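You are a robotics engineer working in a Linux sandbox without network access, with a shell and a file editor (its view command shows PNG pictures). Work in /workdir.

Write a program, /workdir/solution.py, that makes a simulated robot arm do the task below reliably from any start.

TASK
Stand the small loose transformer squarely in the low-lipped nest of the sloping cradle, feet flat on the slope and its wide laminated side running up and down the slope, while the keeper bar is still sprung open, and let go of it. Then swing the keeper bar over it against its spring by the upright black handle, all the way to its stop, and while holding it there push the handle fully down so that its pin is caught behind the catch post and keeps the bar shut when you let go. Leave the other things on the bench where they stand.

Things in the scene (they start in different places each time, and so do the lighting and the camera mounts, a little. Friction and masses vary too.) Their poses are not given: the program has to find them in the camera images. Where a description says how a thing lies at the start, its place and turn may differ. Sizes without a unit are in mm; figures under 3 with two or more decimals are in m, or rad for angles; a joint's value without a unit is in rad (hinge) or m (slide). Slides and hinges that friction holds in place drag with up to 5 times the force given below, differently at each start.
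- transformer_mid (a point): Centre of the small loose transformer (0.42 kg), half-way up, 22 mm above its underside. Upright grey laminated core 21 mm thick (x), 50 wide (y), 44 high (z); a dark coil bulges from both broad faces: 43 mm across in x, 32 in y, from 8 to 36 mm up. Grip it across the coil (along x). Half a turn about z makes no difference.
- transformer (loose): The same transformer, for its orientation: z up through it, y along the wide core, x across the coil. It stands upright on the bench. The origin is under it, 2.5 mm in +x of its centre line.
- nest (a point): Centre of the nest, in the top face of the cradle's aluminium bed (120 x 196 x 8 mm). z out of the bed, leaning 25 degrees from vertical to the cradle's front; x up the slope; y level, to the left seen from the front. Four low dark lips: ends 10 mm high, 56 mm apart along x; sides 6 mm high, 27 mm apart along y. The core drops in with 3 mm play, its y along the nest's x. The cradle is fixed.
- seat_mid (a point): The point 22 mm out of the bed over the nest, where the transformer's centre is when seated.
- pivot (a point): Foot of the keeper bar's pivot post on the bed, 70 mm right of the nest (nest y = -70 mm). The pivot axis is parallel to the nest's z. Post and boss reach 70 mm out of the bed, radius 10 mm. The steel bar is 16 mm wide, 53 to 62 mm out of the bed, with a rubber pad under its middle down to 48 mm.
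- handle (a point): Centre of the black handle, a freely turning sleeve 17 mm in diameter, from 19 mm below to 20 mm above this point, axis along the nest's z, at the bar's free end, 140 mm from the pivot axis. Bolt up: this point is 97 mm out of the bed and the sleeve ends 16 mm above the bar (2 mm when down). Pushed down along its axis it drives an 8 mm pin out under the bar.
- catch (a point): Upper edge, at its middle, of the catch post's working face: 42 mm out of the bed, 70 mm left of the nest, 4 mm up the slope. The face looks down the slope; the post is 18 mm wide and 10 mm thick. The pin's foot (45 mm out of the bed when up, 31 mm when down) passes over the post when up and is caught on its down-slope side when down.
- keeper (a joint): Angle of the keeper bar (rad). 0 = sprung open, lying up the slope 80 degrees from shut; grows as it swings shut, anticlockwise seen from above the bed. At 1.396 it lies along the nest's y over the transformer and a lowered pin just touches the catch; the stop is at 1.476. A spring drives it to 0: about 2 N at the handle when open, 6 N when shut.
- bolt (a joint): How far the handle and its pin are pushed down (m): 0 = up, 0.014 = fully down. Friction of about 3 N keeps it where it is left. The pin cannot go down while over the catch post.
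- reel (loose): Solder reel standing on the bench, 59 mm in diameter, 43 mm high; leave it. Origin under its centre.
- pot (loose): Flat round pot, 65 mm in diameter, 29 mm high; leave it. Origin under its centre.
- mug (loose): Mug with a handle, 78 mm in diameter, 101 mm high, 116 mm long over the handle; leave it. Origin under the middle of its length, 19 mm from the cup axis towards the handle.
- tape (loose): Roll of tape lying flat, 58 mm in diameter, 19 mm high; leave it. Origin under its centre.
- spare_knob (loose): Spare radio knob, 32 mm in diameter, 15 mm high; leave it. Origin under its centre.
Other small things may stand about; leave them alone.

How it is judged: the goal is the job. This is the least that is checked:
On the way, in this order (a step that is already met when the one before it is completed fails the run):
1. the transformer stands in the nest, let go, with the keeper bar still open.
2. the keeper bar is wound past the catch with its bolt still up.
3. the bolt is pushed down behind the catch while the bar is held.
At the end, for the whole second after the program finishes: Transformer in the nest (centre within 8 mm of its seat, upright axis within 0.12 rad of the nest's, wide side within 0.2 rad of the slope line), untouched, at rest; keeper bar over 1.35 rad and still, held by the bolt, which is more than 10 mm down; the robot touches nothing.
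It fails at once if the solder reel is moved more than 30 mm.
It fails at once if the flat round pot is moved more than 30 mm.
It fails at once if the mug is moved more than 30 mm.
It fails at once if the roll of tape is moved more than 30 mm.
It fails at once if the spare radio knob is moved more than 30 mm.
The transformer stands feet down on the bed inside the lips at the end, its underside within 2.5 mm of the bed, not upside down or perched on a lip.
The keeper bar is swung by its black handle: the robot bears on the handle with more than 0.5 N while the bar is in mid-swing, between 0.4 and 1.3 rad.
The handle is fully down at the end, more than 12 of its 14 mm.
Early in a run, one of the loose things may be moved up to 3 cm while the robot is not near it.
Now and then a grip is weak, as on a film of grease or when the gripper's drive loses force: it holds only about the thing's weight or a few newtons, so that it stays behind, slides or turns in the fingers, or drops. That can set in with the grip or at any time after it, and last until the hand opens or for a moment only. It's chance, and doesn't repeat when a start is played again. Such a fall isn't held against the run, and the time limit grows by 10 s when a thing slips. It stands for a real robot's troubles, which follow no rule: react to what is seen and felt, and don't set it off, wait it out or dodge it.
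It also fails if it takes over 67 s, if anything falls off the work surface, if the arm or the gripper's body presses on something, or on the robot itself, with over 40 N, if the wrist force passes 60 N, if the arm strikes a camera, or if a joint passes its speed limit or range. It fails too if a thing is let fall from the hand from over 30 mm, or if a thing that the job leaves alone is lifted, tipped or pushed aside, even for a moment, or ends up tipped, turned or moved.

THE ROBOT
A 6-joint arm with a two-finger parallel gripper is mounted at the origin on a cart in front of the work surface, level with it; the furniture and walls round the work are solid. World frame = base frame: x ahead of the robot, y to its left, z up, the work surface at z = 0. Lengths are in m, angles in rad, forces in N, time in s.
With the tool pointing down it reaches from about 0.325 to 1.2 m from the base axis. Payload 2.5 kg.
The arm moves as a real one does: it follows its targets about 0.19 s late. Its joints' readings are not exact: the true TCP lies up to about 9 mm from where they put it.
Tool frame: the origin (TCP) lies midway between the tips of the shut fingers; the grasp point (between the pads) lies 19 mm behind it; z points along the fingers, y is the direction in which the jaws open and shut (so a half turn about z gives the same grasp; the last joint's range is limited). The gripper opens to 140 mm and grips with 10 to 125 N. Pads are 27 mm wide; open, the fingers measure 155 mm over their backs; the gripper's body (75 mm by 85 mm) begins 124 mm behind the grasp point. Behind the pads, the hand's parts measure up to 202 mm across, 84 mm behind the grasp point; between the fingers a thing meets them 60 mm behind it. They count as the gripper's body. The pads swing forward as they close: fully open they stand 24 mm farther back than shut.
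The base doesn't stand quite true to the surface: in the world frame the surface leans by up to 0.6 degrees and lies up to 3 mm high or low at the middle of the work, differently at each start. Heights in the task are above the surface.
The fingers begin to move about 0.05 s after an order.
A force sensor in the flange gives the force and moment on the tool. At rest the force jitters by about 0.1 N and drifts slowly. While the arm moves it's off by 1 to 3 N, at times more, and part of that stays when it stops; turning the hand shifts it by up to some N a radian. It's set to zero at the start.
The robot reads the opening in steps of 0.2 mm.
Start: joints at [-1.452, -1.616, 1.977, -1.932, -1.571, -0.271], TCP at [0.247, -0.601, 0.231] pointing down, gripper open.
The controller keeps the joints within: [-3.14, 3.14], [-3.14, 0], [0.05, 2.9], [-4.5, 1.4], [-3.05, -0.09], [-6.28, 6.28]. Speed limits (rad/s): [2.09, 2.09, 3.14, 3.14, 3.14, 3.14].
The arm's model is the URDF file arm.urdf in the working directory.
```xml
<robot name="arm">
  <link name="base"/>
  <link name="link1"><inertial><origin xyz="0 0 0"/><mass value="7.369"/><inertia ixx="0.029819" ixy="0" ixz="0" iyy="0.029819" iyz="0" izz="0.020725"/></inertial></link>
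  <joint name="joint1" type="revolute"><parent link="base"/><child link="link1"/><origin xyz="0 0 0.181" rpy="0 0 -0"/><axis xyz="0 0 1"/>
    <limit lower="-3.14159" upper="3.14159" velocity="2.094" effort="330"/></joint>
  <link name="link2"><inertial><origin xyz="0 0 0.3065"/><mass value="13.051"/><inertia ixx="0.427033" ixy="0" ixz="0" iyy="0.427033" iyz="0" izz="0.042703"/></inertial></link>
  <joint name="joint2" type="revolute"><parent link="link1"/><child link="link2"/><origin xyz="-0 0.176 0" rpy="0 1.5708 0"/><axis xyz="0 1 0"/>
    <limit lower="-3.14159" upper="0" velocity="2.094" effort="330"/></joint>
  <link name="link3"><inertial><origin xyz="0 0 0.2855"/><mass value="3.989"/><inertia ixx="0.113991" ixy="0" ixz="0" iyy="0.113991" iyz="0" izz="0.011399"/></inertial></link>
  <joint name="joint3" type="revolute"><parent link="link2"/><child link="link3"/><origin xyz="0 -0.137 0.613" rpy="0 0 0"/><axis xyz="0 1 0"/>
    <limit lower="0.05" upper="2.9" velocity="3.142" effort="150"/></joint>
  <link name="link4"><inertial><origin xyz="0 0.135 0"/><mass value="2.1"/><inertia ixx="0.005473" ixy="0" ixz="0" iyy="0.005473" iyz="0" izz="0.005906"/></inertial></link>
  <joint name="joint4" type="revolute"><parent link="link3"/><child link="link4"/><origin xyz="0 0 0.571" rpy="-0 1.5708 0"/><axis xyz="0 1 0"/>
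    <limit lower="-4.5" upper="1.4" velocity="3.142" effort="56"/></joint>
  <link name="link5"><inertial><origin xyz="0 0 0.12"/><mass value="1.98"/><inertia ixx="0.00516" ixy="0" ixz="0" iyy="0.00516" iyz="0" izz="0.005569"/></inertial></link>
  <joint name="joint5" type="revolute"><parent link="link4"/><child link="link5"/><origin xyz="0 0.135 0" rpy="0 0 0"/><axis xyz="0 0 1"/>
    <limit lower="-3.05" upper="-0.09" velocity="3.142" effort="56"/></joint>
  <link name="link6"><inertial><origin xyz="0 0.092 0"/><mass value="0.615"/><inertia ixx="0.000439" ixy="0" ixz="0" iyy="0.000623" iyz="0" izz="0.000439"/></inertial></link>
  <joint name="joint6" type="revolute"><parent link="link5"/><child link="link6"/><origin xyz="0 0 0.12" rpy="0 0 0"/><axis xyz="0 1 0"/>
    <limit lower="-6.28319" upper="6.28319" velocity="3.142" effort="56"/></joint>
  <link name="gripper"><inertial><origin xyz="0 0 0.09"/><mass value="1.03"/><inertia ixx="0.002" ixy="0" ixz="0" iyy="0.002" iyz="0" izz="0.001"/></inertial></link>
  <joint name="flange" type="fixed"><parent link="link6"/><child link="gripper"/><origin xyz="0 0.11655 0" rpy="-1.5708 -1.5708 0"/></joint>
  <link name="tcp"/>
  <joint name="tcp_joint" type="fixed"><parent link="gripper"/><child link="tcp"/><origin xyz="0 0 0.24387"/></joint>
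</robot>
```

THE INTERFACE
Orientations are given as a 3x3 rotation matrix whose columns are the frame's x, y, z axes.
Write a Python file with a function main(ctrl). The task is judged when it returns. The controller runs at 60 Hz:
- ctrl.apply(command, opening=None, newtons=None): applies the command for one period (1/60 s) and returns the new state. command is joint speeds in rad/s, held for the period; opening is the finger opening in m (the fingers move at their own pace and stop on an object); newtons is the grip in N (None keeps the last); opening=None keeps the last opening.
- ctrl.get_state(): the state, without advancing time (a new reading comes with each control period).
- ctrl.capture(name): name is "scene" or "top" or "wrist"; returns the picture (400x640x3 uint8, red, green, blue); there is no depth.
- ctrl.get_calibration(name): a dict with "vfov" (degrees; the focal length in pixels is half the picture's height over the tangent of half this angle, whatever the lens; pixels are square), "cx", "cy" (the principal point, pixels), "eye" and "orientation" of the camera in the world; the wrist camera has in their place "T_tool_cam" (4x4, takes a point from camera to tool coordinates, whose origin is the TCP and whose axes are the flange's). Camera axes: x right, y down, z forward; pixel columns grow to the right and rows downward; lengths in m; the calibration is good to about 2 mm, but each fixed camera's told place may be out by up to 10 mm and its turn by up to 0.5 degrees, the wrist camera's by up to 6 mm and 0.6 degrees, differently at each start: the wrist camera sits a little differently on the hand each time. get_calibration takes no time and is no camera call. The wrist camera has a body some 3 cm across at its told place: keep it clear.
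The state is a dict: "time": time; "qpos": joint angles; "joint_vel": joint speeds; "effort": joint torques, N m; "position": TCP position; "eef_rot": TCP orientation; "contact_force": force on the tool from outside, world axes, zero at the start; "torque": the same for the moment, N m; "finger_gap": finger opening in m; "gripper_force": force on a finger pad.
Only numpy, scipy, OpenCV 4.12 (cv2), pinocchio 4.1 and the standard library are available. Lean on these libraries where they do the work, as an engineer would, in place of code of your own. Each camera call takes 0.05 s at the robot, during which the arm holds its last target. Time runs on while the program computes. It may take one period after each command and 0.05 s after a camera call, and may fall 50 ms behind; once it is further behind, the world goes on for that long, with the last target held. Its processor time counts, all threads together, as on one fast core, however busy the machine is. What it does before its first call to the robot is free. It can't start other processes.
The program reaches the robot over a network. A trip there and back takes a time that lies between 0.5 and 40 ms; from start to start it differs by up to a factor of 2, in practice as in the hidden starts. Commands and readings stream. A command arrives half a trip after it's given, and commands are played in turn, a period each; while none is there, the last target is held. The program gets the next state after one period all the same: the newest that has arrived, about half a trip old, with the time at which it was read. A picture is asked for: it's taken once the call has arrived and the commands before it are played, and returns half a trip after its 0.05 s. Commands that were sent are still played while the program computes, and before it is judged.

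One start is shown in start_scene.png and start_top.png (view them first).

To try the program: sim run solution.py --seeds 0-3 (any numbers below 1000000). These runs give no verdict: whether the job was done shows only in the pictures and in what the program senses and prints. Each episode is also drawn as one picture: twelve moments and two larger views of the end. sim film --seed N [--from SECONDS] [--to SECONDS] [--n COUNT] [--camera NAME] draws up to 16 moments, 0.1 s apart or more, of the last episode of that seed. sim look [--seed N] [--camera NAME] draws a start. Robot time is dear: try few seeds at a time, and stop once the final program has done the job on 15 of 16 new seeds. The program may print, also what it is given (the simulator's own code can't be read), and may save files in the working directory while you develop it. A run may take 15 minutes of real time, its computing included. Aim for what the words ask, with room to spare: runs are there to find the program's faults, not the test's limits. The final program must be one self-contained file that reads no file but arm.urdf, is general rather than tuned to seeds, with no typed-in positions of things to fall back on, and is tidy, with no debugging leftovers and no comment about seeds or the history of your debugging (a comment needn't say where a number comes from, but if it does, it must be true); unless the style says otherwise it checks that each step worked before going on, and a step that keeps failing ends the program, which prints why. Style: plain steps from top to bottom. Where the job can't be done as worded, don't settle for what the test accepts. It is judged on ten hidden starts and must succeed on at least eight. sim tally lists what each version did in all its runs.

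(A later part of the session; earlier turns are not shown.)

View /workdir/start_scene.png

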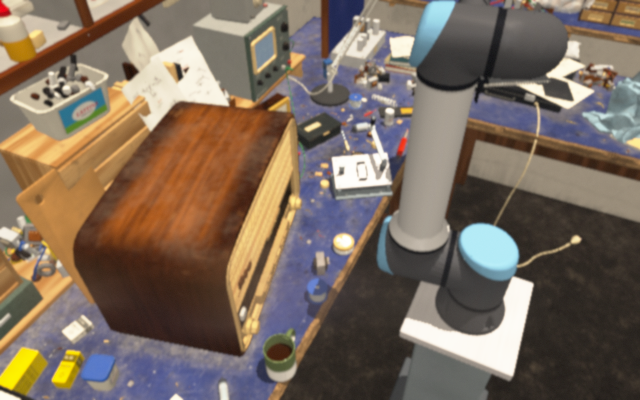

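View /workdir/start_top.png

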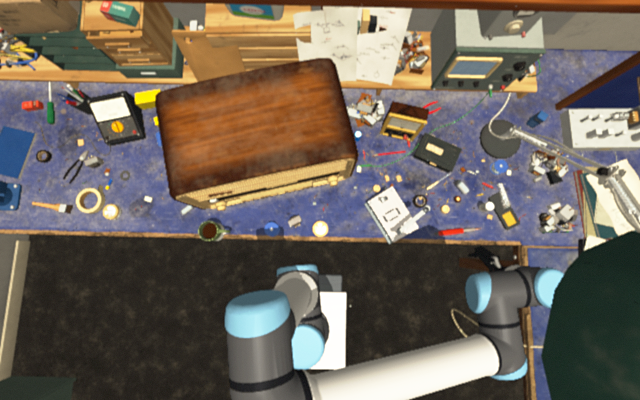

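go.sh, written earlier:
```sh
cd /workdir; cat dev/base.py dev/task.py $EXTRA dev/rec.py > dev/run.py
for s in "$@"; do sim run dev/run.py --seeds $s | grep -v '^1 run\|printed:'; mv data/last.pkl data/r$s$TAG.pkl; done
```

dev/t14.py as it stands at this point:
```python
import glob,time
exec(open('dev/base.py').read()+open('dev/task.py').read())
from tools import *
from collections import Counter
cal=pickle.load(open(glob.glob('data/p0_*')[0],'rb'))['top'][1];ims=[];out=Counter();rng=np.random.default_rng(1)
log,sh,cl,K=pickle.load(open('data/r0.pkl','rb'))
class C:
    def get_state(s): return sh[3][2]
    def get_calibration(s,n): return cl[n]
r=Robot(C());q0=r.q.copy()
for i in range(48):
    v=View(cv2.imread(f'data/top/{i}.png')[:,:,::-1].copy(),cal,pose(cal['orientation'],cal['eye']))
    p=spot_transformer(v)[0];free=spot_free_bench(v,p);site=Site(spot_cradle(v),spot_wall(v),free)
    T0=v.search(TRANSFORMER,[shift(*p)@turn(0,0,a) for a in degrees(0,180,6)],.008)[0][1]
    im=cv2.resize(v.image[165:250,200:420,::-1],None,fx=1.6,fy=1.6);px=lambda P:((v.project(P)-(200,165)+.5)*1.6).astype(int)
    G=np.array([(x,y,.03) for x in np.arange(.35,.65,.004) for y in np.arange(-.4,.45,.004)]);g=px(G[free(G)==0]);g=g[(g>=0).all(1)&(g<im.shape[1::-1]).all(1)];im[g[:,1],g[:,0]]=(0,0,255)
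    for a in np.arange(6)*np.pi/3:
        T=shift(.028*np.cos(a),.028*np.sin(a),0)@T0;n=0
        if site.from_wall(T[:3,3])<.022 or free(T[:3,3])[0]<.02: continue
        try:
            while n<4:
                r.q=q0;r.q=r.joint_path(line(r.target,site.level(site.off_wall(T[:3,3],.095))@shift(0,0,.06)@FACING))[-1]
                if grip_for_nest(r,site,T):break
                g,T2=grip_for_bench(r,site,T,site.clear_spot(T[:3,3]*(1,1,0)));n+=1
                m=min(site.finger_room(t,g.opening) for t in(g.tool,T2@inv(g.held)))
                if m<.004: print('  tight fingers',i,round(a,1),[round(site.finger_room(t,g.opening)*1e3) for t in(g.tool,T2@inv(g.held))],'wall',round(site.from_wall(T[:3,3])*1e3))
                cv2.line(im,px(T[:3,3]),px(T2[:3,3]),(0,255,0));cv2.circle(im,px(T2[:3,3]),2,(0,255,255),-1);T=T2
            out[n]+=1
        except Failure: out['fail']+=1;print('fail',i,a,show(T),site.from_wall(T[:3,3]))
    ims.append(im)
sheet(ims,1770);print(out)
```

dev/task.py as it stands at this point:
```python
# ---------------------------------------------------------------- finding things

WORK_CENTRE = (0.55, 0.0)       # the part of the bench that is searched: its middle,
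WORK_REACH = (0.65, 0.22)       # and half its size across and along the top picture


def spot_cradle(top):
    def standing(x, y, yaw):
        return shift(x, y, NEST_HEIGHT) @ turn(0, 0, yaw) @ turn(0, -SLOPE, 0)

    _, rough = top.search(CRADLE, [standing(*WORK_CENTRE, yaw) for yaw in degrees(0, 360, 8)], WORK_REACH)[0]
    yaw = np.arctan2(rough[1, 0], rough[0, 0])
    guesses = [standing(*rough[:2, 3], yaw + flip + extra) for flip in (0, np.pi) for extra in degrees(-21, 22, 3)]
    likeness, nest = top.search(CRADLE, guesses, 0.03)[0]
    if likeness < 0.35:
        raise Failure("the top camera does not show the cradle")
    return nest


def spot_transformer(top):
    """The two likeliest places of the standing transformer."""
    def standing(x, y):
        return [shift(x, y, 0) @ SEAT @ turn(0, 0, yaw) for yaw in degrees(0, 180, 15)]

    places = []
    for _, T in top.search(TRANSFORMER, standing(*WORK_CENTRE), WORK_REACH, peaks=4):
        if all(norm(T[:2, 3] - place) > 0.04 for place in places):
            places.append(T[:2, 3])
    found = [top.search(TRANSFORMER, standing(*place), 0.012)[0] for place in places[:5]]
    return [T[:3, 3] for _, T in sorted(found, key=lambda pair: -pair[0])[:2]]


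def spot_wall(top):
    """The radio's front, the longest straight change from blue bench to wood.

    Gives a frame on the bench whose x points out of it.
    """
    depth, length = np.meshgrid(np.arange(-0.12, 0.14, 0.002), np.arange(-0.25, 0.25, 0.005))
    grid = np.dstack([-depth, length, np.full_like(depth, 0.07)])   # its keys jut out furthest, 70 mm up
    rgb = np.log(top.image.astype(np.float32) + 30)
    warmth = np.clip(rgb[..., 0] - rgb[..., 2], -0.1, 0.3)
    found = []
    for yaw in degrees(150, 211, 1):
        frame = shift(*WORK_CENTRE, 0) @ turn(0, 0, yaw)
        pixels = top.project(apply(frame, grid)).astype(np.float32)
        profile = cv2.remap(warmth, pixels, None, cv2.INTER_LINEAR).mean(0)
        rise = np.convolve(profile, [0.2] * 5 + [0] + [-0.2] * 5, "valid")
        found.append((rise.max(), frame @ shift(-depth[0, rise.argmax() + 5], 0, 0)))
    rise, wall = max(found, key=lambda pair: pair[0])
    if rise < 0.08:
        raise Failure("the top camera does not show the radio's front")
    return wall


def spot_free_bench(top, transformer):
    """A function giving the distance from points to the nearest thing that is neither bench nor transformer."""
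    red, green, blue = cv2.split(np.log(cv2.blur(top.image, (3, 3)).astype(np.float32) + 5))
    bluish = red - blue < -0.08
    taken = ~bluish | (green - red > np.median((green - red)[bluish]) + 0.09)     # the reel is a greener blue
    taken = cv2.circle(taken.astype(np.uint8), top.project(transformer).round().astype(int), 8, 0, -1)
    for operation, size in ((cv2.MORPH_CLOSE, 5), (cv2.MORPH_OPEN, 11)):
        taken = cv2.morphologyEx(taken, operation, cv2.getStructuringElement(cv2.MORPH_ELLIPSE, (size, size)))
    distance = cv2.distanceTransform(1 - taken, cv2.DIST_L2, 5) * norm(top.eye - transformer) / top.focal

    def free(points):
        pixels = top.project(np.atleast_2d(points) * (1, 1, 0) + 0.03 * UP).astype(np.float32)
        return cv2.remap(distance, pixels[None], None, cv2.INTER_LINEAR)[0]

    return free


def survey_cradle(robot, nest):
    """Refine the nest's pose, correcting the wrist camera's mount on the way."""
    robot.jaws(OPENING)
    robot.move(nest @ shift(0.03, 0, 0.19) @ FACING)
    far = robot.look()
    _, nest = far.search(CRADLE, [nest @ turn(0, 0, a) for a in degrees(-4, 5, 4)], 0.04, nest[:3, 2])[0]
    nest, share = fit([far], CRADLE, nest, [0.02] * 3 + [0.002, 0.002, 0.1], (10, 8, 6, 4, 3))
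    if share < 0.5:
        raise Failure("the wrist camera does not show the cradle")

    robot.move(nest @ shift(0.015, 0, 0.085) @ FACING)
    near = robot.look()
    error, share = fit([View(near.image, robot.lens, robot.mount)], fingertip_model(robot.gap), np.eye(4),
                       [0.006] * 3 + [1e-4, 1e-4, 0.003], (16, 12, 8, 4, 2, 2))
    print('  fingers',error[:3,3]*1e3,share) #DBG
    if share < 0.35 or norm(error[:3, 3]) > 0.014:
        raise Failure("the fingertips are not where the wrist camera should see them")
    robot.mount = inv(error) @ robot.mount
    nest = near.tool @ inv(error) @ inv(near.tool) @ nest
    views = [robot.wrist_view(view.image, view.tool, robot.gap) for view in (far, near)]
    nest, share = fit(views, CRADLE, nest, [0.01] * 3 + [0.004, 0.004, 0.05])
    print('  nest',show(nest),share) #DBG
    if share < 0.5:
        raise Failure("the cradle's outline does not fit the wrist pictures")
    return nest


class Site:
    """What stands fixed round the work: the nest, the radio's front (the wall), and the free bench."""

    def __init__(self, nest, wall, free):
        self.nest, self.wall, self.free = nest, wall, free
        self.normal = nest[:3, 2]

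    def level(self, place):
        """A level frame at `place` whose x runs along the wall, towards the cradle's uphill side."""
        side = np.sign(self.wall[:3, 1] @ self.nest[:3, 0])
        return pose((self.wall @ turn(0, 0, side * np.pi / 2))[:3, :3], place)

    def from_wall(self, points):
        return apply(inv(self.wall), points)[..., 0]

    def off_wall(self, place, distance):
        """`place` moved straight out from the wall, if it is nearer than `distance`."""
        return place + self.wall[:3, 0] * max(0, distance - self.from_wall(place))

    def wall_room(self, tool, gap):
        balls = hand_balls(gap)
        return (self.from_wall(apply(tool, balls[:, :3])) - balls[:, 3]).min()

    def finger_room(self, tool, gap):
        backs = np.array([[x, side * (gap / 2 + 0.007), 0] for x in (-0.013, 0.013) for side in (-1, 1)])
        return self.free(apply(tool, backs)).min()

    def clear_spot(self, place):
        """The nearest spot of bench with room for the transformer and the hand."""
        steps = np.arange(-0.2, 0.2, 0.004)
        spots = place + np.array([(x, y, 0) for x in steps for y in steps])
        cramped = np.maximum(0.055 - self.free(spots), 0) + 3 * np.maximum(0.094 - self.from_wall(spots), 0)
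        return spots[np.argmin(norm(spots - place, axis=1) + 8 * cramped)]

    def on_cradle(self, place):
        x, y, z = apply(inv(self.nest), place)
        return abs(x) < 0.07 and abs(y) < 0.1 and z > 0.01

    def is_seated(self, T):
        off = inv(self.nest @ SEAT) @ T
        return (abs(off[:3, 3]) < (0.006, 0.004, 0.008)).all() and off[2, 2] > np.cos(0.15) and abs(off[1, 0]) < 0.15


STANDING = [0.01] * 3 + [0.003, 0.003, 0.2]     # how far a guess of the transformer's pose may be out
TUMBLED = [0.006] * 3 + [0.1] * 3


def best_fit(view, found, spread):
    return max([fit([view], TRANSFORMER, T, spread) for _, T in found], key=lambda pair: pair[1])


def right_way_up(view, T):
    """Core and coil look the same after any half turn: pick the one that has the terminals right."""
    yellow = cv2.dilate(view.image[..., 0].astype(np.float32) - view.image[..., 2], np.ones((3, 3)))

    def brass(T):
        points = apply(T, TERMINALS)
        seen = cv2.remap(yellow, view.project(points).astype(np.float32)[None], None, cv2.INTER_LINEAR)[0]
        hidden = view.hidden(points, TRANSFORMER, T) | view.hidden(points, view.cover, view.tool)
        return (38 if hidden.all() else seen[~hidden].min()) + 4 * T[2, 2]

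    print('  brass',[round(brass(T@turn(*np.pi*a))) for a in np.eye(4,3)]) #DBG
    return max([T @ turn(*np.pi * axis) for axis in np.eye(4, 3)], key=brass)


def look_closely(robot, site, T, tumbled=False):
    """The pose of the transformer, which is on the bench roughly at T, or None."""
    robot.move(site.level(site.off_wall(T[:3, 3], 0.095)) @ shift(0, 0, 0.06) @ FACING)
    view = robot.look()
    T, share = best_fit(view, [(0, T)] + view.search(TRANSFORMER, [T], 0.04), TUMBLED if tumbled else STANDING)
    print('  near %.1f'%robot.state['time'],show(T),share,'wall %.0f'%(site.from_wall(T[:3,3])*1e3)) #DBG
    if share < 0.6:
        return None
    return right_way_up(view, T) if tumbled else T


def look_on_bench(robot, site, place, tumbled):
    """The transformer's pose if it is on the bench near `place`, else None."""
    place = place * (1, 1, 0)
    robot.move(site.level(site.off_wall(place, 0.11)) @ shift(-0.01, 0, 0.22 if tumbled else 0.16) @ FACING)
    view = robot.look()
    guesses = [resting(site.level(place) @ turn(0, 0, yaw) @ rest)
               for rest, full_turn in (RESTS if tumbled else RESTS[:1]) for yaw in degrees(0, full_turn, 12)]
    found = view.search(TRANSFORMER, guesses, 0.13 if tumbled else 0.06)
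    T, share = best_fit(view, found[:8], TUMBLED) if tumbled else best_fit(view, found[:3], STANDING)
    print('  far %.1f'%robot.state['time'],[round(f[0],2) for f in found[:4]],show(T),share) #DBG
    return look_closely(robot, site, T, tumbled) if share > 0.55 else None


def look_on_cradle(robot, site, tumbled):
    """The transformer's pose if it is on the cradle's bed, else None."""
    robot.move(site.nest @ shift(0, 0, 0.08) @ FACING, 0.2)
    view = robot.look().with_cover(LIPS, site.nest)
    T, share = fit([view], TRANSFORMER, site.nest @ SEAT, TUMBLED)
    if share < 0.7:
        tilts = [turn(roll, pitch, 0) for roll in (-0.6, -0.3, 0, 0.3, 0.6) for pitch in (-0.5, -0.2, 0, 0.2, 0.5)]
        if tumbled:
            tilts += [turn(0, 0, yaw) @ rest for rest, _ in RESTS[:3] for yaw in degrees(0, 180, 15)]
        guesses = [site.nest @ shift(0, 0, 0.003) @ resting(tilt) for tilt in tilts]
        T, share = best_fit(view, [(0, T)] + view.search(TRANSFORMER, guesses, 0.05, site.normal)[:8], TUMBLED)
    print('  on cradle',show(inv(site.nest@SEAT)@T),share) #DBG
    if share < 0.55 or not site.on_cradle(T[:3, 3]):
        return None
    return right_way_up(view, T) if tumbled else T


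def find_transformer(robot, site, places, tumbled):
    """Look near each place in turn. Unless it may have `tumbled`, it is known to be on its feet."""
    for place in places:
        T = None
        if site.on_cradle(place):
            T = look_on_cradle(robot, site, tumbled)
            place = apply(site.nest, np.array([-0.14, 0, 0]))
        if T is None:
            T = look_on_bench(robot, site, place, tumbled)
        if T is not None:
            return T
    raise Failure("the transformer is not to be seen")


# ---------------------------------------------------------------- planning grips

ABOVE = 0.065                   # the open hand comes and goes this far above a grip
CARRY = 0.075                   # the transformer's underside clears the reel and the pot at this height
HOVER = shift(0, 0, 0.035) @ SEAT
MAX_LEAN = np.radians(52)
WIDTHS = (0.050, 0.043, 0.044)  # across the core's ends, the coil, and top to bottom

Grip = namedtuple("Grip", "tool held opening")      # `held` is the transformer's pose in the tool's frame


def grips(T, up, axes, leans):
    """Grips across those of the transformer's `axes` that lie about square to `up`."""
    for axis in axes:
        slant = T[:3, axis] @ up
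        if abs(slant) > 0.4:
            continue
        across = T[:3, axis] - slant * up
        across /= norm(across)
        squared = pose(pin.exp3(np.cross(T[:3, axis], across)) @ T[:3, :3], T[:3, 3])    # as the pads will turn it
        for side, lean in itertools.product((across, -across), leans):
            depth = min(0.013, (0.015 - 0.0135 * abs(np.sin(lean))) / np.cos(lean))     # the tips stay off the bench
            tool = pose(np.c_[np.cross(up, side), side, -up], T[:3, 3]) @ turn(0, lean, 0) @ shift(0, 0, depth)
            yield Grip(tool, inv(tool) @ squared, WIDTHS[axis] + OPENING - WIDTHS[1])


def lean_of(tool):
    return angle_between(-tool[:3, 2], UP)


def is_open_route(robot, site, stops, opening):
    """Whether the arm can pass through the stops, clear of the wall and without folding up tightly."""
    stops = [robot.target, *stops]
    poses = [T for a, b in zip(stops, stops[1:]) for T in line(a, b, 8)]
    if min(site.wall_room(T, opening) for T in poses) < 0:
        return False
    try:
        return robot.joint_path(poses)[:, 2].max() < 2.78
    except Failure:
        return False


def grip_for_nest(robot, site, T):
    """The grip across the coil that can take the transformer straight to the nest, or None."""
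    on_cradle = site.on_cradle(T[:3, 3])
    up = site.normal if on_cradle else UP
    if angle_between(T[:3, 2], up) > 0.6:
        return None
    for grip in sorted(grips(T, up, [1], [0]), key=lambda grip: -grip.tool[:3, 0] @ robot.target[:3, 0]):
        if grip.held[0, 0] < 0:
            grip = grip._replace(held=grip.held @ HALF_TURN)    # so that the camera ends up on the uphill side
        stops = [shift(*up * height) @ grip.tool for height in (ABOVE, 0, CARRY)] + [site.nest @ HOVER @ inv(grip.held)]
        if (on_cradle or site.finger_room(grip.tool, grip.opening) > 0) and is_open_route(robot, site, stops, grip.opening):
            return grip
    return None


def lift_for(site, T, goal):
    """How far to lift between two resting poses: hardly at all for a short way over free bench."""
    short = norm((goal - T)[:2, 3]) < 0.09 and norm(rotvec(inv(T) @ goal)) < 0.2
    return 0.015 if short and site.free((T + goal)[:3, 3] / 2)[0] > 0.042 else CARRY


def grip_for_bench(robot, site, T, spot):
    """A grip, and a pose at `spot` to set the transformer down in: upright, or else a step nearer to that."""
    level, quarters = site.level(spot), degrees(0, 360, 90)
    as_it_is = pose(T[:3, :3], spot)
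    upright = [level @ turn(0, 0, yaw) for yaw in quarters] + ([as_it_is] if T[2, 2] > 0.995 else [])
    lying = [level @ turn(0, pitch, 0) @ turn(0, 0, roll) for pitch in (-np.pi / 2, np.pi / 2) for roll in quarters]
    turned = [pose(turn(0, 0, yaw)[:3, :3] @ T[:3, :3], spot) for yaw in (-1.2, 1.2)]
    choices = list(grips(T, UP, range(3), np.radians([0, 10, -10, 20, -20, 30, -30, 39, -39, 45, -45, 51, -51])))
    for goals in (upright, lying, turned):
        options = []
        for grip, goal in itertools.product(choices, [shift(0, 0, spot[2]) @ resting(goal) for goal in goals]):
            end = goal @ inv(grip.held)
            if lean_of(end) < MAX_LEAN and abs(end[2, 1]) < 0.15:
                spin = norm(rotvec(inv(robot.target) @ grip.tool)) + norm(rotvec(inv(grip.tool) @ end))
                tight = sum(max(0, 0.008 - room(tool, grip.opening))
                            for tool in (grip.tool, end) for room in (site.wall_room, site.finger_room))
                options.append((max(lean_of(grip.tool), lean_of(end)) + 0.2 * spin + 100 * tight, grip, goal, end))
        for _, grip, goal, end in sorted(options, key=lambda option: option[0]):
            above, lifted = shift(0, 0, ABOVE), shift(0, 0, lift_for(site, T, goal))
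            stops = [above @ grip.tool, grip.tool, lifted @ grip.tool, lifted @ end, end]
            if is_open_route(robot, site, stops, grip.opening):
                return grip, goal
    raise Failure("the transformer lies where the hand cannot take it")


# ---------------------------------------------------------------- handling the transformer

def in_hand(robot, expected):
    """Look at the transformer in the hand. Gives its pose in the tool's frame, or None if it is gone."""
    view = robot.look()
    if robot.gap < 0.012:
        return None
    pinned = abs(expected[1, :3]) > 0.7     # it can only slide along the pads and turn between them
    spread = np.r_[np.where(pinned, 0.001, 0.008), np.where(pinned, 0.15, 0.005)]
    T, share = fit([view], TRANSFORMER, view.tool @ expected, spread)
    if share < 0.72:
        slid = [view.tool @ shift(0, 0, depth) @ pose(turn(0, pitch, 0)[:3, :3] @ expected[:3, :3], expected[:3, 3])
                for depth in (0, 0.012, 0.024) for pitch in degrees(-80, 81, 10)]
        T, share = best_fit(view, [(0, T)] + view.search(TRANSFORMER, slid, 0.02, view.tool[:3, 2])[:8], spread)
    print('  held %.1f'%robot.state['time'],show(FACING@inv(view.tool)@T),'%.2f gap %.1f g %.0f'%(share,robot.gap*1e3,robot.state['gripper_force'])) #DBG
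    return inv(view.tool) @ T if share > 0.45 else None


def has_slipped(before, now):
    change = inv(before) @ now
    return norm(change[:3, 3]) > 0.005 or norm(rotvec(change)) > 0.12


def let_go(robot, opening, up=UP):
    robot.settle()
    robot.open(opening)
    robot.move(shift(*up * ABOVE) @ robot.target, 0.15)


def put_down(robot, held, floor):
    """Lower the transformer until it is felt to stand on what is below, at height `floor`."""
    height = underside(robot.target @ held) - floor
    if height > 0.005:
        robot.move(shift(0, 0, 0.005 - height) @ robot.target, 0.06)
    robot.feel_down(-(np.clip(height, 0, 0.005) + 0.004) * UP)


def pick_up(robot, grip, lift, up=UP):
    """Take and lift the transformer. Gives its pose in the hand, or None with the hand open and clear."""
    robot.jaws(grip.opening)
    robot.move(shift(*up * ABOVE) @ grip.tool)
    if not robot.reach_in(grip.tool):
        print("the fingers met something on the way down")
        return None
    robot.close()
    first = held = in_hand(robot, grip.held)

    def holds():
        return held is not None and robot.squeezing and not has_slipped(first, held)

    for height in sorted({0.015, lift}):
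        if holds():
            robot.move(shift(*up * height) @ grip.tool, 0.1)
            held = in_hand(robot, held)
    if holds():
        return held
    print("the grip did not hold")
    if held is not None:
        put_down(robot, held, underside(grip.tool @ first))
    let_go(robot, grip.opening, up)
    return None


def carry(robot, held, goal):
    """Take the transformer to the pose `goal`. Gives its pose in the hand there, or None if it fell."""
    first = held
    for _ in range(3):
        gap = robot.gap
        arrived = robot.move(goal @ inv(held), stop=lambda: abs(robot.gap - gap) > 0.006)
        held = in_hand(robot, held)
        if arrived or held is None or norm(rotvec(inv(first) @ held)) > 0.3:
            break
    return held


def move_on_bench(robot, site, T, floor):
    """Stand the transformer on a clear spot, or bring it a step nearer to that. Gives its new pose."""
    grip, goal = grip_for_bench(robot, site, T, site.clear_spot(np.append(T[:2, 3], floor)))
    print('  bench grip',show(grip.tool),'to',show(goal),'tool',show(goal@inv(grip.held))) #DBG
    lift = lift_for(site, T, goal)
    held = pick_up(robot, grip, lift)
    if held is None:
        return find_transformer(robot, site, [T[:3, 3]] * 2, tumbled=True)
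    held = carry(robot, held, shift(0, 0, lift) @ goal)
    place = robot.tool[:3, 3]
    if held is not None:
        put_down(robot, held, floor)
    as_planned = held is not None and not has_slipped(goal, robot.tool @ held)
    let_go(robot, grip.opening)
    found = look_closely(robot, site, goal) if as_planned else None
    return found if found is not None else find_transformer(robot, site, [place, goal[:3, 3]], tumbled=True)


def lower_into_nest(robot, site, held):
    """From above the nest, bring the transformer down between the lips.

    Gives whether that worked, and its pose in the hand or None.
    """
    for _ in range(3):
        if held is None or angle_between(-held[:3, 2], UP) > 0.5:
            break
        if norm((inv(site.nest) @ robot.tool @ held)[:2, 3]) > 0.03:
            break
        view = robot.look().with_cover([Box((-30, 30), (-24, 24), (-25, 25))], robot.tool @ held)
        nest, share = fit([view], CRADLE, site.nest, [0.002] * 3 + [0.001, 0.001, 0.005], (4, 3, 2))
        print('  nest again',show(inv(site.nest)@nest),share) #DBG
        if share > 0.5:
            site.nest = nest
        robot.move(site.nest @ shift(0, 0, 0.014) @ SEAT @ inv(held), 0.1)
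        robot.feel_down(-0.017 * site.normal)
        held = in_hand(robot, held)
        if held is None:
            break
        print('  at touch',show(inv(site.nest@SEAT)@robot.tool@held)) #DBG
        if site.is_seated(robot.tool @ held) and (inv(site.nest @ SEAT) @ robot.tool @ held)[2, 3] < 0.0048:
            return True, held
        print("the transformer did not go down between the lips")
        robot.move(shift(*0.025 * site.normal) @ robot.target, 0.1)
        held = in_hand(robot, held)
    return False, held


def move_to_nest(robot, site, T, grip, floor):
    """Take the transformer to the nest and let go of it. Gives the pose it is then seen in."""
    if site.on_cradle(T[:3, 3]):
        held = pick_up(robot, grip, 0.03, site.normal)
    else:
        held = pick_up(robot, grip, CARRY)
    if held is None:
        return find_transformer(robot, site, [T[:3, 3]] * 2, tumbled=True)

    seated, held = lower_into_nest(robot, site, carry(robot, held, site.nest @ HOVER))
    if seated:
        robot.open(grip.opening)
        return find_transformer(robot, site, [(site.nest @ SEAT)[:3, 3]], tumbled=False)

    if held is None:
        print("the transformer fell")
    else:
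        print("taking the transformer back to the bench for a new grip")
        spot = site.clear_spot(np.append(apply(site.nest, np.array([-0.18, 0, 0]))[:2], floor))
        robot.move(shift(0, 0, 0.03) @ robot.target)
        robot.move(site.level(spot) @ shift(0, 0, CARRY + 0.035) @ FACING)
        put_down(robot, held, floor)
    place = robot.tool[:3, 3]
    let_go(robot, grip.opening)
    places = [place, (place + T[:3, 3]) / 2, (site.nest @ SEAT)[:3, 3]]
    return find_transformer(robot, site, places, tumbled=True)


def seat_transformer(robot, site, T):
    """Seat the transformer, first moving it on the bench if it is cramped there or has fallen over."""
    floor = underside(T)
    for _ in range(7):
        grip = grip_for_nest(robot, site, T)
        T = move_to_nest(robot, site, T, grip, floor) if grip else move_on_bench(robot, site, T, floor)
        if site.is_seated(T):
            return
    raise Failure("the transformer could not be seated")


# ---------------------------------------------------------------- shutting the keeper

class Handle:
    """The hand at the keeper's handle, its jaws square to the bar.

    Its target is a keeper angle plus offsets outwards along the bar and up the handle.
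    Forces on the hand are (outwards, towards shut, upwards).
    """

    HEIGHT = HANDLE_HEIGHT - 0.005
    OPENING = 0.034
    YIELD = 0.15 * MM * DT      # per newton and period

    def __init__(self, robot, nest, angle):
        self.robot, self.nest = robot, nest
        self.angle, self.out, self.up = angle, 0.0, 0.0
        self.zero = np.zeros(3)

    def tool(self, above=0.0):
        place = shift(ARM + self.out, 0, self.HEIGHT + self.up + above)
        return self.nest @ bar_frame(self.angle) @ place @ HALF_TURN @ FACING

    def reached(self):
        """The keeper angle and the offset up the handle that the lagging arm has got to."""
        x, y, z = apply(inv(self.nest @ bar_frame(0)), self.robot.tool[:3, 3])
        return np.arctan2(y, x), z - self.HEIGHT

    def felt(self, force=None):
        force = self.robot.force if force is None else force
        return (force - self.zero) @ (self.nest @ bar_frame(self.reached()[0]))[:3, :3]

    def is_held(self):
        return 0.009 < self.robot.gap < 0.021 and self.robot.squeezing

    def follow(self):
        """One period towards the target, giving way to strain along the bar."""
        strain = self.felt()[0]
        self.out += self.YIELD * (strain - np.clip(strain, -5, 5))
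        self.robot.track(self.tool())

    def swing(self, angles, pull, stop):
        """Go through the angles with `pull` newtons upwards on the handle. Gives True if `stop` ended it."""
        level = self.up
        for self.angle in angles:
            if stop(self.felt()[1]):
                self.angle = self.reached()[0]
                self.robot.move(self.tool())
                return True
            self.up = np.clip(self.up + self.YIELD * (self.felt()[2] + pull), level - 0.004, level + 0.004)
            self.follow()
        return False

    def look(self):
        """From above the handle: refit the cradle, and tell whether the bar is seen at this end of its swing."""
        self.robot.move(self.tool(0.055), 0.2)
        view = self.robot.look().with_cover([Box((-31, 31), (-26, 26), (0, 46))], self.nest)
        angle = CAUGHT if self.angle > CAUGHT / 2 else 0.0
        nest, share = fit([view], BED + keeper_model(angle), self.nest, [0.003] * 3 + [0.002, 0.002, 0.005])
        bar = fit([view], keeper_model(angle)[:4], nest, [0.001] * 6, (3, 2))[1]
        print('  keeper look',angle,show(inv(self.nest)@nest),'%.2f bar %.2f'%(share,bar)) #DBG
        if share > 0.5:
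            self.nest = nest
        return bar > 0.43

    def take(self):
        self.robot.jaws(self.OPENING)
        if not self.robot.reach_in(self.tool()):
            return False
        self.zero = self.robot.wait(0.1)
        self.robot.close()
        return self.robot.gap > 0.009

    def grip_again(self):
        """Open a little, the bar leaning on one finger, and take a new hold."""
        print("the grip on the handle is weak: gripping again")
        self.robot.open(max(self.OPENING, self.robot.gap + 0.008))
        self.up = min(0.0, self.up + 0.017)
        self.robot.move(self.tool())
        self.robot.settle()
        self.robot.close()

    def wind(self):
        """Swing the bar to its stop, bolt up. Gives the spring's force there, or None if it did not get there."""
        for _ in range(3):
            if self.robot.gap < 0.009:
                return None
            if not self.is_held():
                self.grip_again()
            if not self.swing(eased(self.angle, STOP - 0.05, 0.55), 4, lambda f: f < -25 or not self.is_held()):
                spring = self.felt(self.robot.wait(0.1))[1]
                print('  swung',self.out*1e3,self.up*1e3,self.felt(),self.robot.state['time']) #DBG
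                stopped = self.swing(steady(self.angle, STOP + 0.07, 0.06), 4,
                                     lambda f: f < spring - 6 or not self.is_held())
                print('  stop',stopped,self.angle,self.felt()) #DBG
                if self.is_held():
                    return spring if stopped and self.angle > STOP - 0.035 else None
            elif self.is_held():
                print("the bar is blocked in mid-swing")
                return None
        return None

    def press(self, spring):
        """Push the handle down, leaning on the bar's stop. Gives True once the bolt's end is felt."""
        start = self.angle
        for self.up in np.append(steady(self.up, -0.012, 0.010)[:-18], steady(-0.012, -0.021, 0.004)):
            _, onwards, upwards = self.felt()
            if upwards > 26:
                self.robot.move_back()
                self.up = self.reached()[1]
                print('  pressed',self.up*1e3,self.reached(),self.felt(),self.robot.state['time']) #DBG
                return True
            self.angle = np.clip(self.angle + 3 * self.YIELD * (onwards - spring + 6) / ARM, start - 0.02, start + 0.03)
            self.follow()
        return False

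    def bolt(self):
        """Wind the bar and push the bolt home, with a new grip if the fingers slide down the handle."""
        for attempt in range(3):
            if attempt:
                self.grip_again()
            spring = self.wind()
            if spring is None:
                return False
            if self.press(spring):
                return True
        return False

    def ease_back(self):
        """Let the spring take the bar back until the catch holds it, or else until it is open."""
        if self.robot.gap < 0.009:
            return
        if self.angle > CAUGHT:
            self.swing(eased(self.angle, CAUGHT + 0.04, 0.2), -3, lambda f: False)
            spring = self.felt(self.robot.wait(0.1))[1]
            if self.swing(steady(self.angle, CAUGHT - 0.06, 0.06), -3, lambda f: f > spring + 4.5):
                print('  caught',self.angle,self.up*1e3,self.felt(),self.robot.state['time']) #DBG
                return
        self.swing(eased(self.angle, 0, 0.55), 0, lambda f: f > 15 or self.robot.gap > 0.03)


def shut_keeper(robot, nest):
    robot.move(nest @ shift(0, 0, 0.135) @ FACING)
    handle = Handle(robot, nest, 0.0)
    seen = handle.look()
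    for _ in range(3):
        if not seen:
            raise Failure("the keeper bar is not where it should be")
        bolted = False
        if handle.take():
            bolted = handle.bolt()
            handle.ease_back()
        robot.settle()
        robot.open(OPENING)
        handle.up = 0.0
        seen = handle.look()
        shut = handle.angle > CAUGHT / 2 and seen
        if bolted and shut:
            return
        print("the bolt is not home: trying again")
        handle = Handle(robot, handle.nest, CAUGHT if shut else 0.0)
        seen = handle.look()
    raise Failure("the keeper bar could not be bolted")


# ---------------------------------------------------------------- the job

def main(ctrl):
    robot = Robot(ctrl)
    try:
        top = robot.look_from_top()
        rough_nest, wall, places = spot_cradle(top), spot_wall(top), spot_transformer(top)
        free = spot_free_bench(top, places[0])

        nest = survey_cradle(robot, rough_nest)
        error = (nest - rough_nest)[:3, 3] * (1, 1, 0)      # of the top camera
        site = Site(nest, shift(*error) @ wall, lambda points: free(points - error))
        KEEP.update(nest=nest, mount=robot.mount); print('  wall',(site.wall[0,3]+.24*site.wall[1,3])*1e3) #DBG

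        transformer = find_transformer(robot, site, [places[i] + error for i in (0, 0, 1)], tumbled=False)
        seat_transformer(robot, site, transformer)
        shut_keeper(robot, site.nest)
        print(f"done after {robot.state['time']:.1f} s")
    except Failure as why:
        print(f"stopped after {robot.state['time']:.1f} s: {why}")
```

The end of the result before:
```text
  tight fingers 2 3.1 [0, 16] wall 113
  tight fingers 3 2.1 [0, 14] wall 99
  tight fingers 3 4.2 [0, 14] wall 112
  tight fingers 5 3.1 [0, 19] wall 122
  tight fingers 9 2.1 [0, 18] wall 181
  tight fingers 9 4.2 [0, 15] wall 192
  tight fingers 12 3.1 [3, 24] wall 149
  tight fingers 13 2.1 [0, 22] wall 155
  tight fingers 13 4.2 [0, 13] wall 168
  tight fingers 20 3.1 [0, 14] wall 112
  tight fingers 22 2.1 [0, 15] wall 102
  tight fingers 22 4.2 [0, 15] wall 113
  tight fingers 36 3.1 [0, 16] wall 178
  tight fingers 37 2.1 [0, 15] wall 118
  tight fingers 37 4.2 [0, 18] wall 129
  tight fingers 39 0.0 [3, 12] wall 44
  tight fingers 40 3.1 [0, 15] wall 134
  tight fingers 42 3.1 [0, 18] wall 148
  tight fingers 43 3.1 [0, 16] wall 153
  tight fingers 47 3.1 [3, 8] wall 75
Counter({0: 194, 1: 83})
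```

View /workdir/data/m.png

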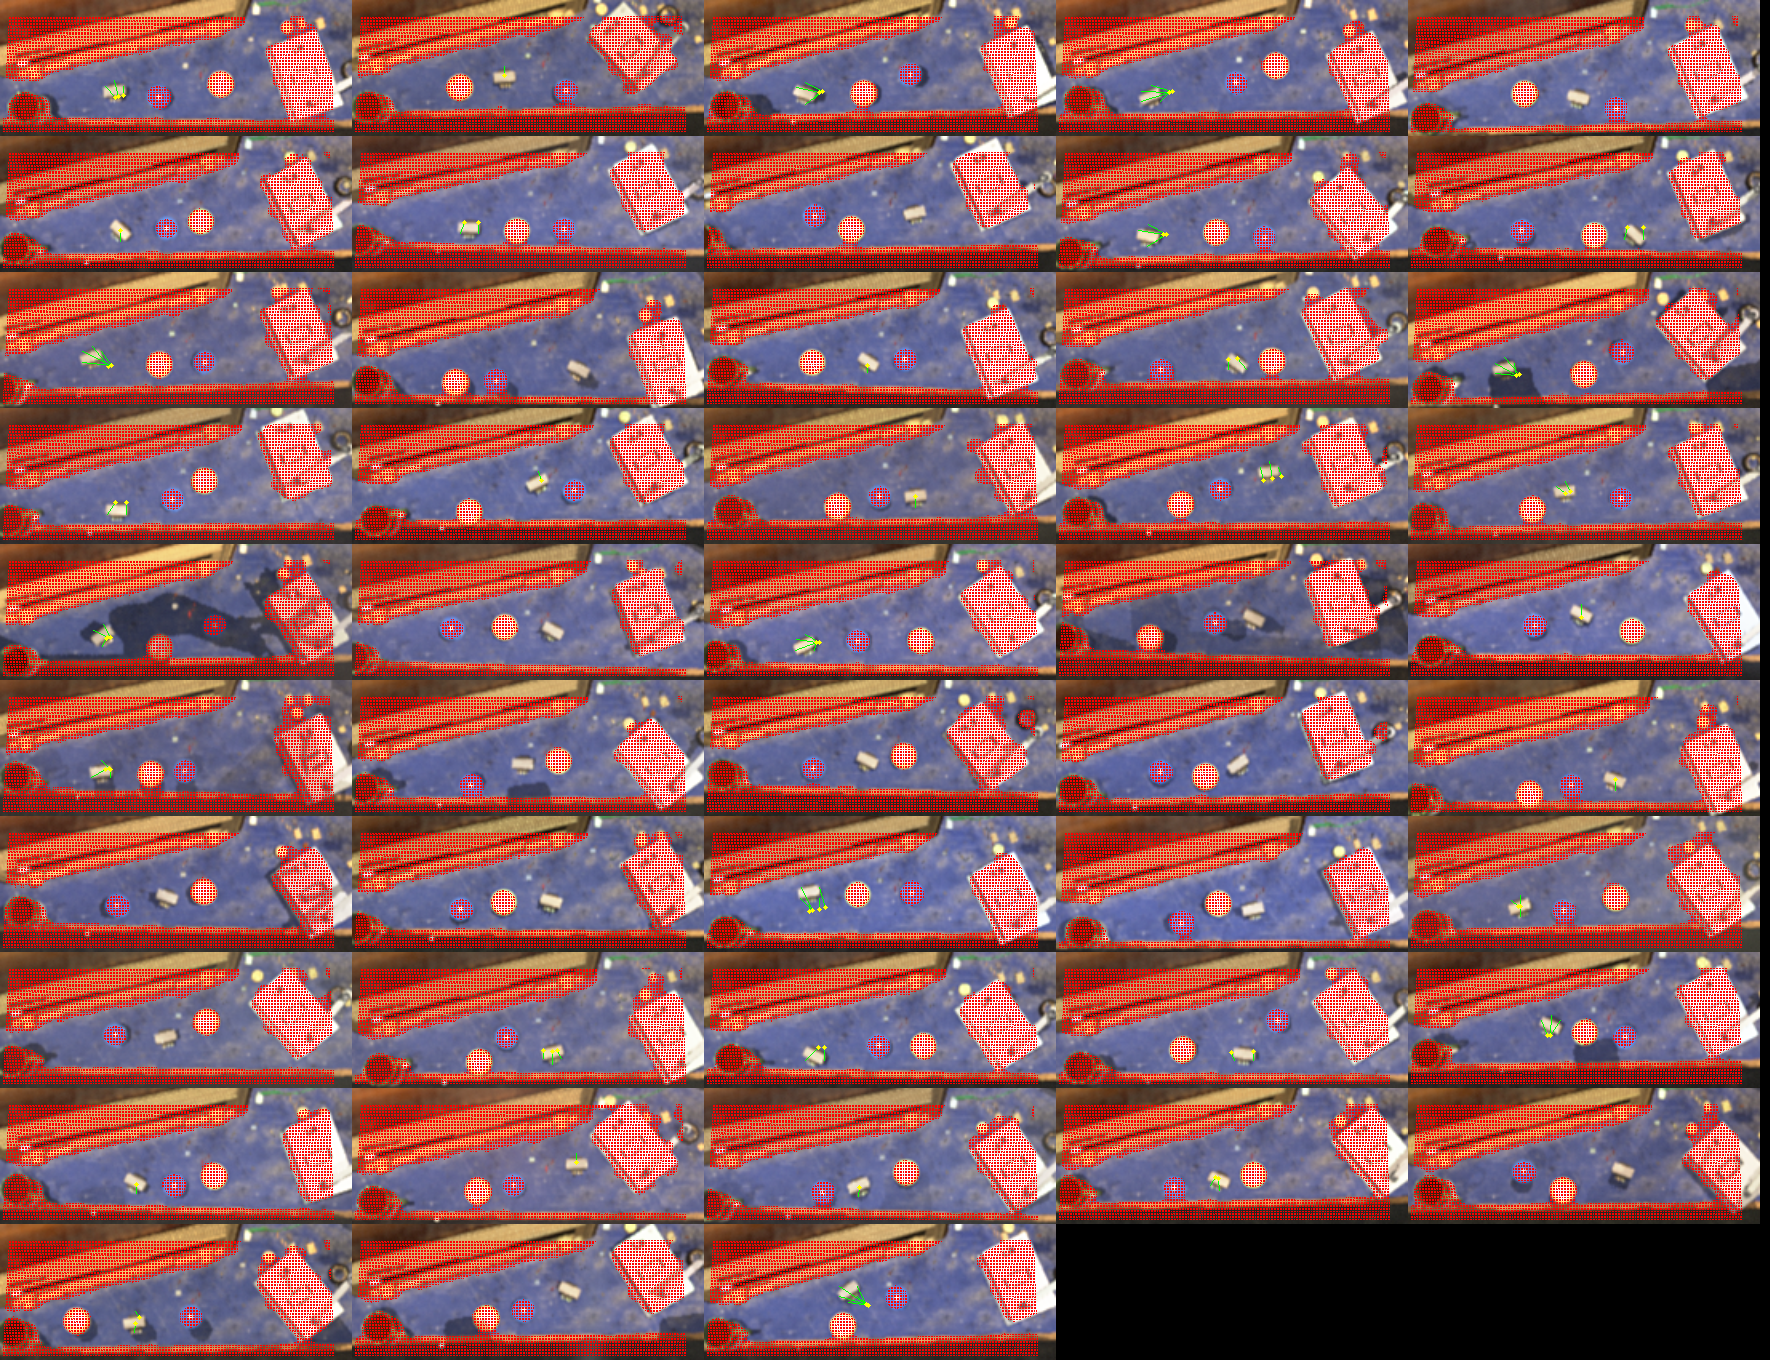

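```bash
cd /workdir; python - <<'E'
s=open('dev/task.py').read()
def rep(a,b):
    global s
    assert s.count(a)==1,(s.count(a),a)
    s=s.replace(a,b)
a=s.index("def spot_wall(");b=s.index("def spot_free_bench(")
s=s[:a]+'''def spot_border(top, facing, height):
    """A long straight border between wood and blue bench, the bench lying towards the bearing `facing`.

    Gives a frame on the border whose x points out over the bench.
    """
    depth, length = np.meshgrid(np.arange(-0.12, 0.24, 0.002), np.arange(-0.25, 0.25, 0.005))
    grid = np.dstack([-depth, length, np.full_like(depth, height)])
    rgb = np.log(top.image.astype(np.float32) + 30)
    warmth = np.clip(rgb[..., 0] - rgb[..., 2], -0.1, 0.3)
    found = []
    for yaw in degrees(facing - 30, facing + 31, 1):
        frame = shift(*WORK_CENTRE, 0) @ turn(0, 0, yaw)
        pixels = top.project(apply(frame, grid)).astype(np.float32)
        profile = cv2.remap(warmth, pixels, None, cv2.INTER_LINEAR).mean(0)
        rise = np.convolve(profile, [0.2] * 5 + [0] + [-0.2] * 5, "valid")
        found.append((rise.max(), frame @ shift(-depth[0, rise.argmax() + 5], 0, 0)))
    rise, border = max(found, key=lambda pair: pair[0])
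    if rise < 0.08:
        raise Failure("the top camera does not show the bench between its edge and the radio")
    return border


'''+s[b:]
rep("def spot_free_bench(top, transformer):","def spot_free_bench(top, transformer, edge):")
rep("the distance from points to the nearest thing that is neither bench nor transformer","how far points are from the nearest thing on the bench, the transformer aside")
rep("    for operation, size in","""    beyond_edge = apply(edge, np.array([(0.008, -1, 0), (0.008, 1, 0), (-0.2, 1, 0), (-0.2, -1, 0)]))
    cv2.fillConvexPoly(taken, top.project(beyond_edge).astype(np.int32), 0)
    for operation, size in""")
rep('''the radio's front (the wall), and the free bench."""

    def __init__(self, nest, wall, free):
        self.nest, self.wall, self.free = nest, wall, free''','''the radio's front (the wall), the bench's edge and its clutter."""

    def __init__(self, nest, wall, edge, free):
        self.nest, self.wall, self.edge, self.free = nest, wall, edge, free''')
rep("""        cramped = np.maximum(0.055 - self.free(spots), 0) + 3 * np.maximum(0.094 - self.from_wall(spots), 0)
        return spots[np.argmin(norm(spots - place, axis=1) + 8 * cramped)]""","""        lacking = np.maximum([0.055 - self.free(spots), 0.094 - self.from_wall(spots),
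                              0.045 - apply(inv(self.edge), spots)[:, 0]], 0)
        return spots[np.argmin(norm(spots - place, axis=1) + (8, 24, 24) @ lacking)]""")
rep("""        rough_nest, wall, places = spot_cradle(top), spot_wall(top), spot_transformer(top)
        free = spot_free_bench(top, places[0])
""","""        rough_nest, places = spot_cradle(top), spot_transformer(top)
        wall = spot_border(top, 180, 0.07)      # the radio's keys jut out furthest, 70 mm up
        edge = spot_border(top, 0, 0)
        free = spot_free_bench(top, places[0], edge)
""")
rep("Site(nest, shift(*error) @ wall,","Site(nest, shift(*error) @ wall, shift(*error) @ edge,")
open('dev/task.py','w').write(s)
s=open('dev/t14.py').read()
s=s.replace("free=spot_free_bench(v,p);site=Site(spot_cradle(v),spot_wall(v),free)","E=spot_border(v,0,0);W=spot_border(v,180,.07);free=spot_free_bench(v,p,E);site=Site(spot_cradle(v),W,E,free);B.append((E[0,3],np.degrees(E[1,0]),W[0,3],np.degrees(W[1,0])))").replace("r=Robot(C())","B=[];r=Robot(C())").replace("or free(T[:3,3])[0]<.02","or free(T[:3,3])[0]<.027")
s+="print(np.min(B,0),np.max(B,0))\n"
open('dev/t14.py','w').write(s)
E
python dev/t14.py
cat > dev/lay.py <<'E'
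_seat=seat_transformer
def seat_transformer(robot,site,T):
    floor=underside(T);spot=site.clear_spot(np.append(T[:2,3],floor));best=[]
    for g in grips(T,UP,[AXIS],np.radians([45,-45,39,-39,51,-51,30,-30])):
        for yaw in degrees(0,360,15):
            goal=shift(0,0,floor)@resting(shift(*spot)@turn(0,0,yaw)@REST);end=goal@inv(g.held)
            if lean_of(end)<MAX_LEAN and abs(end[2,1])<.1: best.append((norm(rotvec(inv(robot.target)@g.tool))+norm(rotvec(inv(g.tool)@end)),g,goal,end))
    for _,g,goal,end in sorted(best,key=lambda o:o[0]):
        U=shift(0,0,CARRY)
        if min(site.finger_room(t,g.opening) for t in(g.tool,end))>.005 and is_open_route(robot,site,[U@g.tool,g.tool,U@g.tool,U@end,end],g.opening+.02):break
    else: raise Failure('harness: no way to lay it down')
    held=pick_up(robot,g,CARRY);held=carry(robot,held,U@goal);put_down(robot,held,floor);let_go(robot,g.opening)
    print('HARNESS laid down at',show(goal),robot.state['time'])
    T=find_transformer(robot,site,[goal[:3,3]+(.02,-.04,0)],True)
    _seat(robot,site,T)
def shut_keeper(*a): pass
E
echo "AXIS=1;REST=turn(0,np.pi/2,0)" > dev/l1.py; echo "AXIS=0;REST=turn(-np.pi/2,0,0)" > dev/l2.py
EXTRA="dev/l1.py dev/lay.py" TAG=a bash dev/go.sh 7;  EXTRA="dev/l2.py dev/lay.py" TAG=a bash dev/go.sh 24
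```

```text
  tight fingers 39 0.0 [3, 12] wall 44
  tight fingers 47 3.1 [3, 8] wall 75
Counter({0: 239, 1: 47})
[  0.37  -2.     0.56 -15.79] [  0.41   1.     0.61 -11.91]
seed 7: stopped at 15.88 s: the arm or the gripper's body pressed on something with over 40 N (arm wrist2 on bolt_c0) (15.88 s, 0.76 s of it while the program computed)
  peaks (forces smoothed over 0.04 s; joint_speed as a share of its limit): {'wrist_N': 13.28, 'joint_speed': 0.57}
      fingers [-1.79 -2.5  -3.01] 0.6481
      nest [ 519.62 -315.66   62.91] [-67.03 -24.19   0.14] 0.8762
      wall 562.5232
      far 5.6 [0.66, 0.44, 0.33, 0.23] [ 439.53 -129.9    20.42] [-78.34   0.06  -0.05] 0.9041
      near 7.0 [ 440.45 -130.46   20.38] [-78.05   0.15  -0.02] 0.9577 wall 150
      held 10.6 [1.71 0.13 7.55] [ 0.09 40.06  0.06] 0.96 gap 39.5 g 58
      held 11.5 [1.51 0.11 6.86] [ 0.15 40.01  0.06] 0.99 gap 39.4 g 59
      held 12.7 [1.36 0.08 6.4 ] [ 0.17 39.98 -0.04] 0.99 gap 39.4 g 59
      held 14.7 [1.09 0.05 5.51] [ 0.12 41.09 -0.08] 0.96 gap 39.4 g 59
seed 7 drawn, picture: /workdir/pics/film_17_7.png
seed 24: ran (8.86 s, 1.1 s of it while the program computed)
  peaks (forces smoothed over 0.04 s; joint_speed as a share of its limit): {'wrist_N': 1.92, 'joint_speed': 0.4}
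      fingers [ 3.89 -5.96  0.25] 0.6481
      nest [ 464.71 -361.22   62.71] [-60.81 -24.5    0.43] 0.9166
      wall 563.2963
      far 6.0 [0.58, 0.45, 0.27, 0.25] [464.62 -21.77  22.61] [64.43 -0.09 -0.02] 0.9811
      near 7.3 [464.8  -21.53  20.52] [64.73 -0.08 -0.02] 0.7826 wall 101
    stopped after 7.3 s: harness: no way to lay it down
seed 24 drawn, picture: /workdir/pics/film_18_24.png
mv: cannot stat 'data/last.pkl': No such file or directory
```

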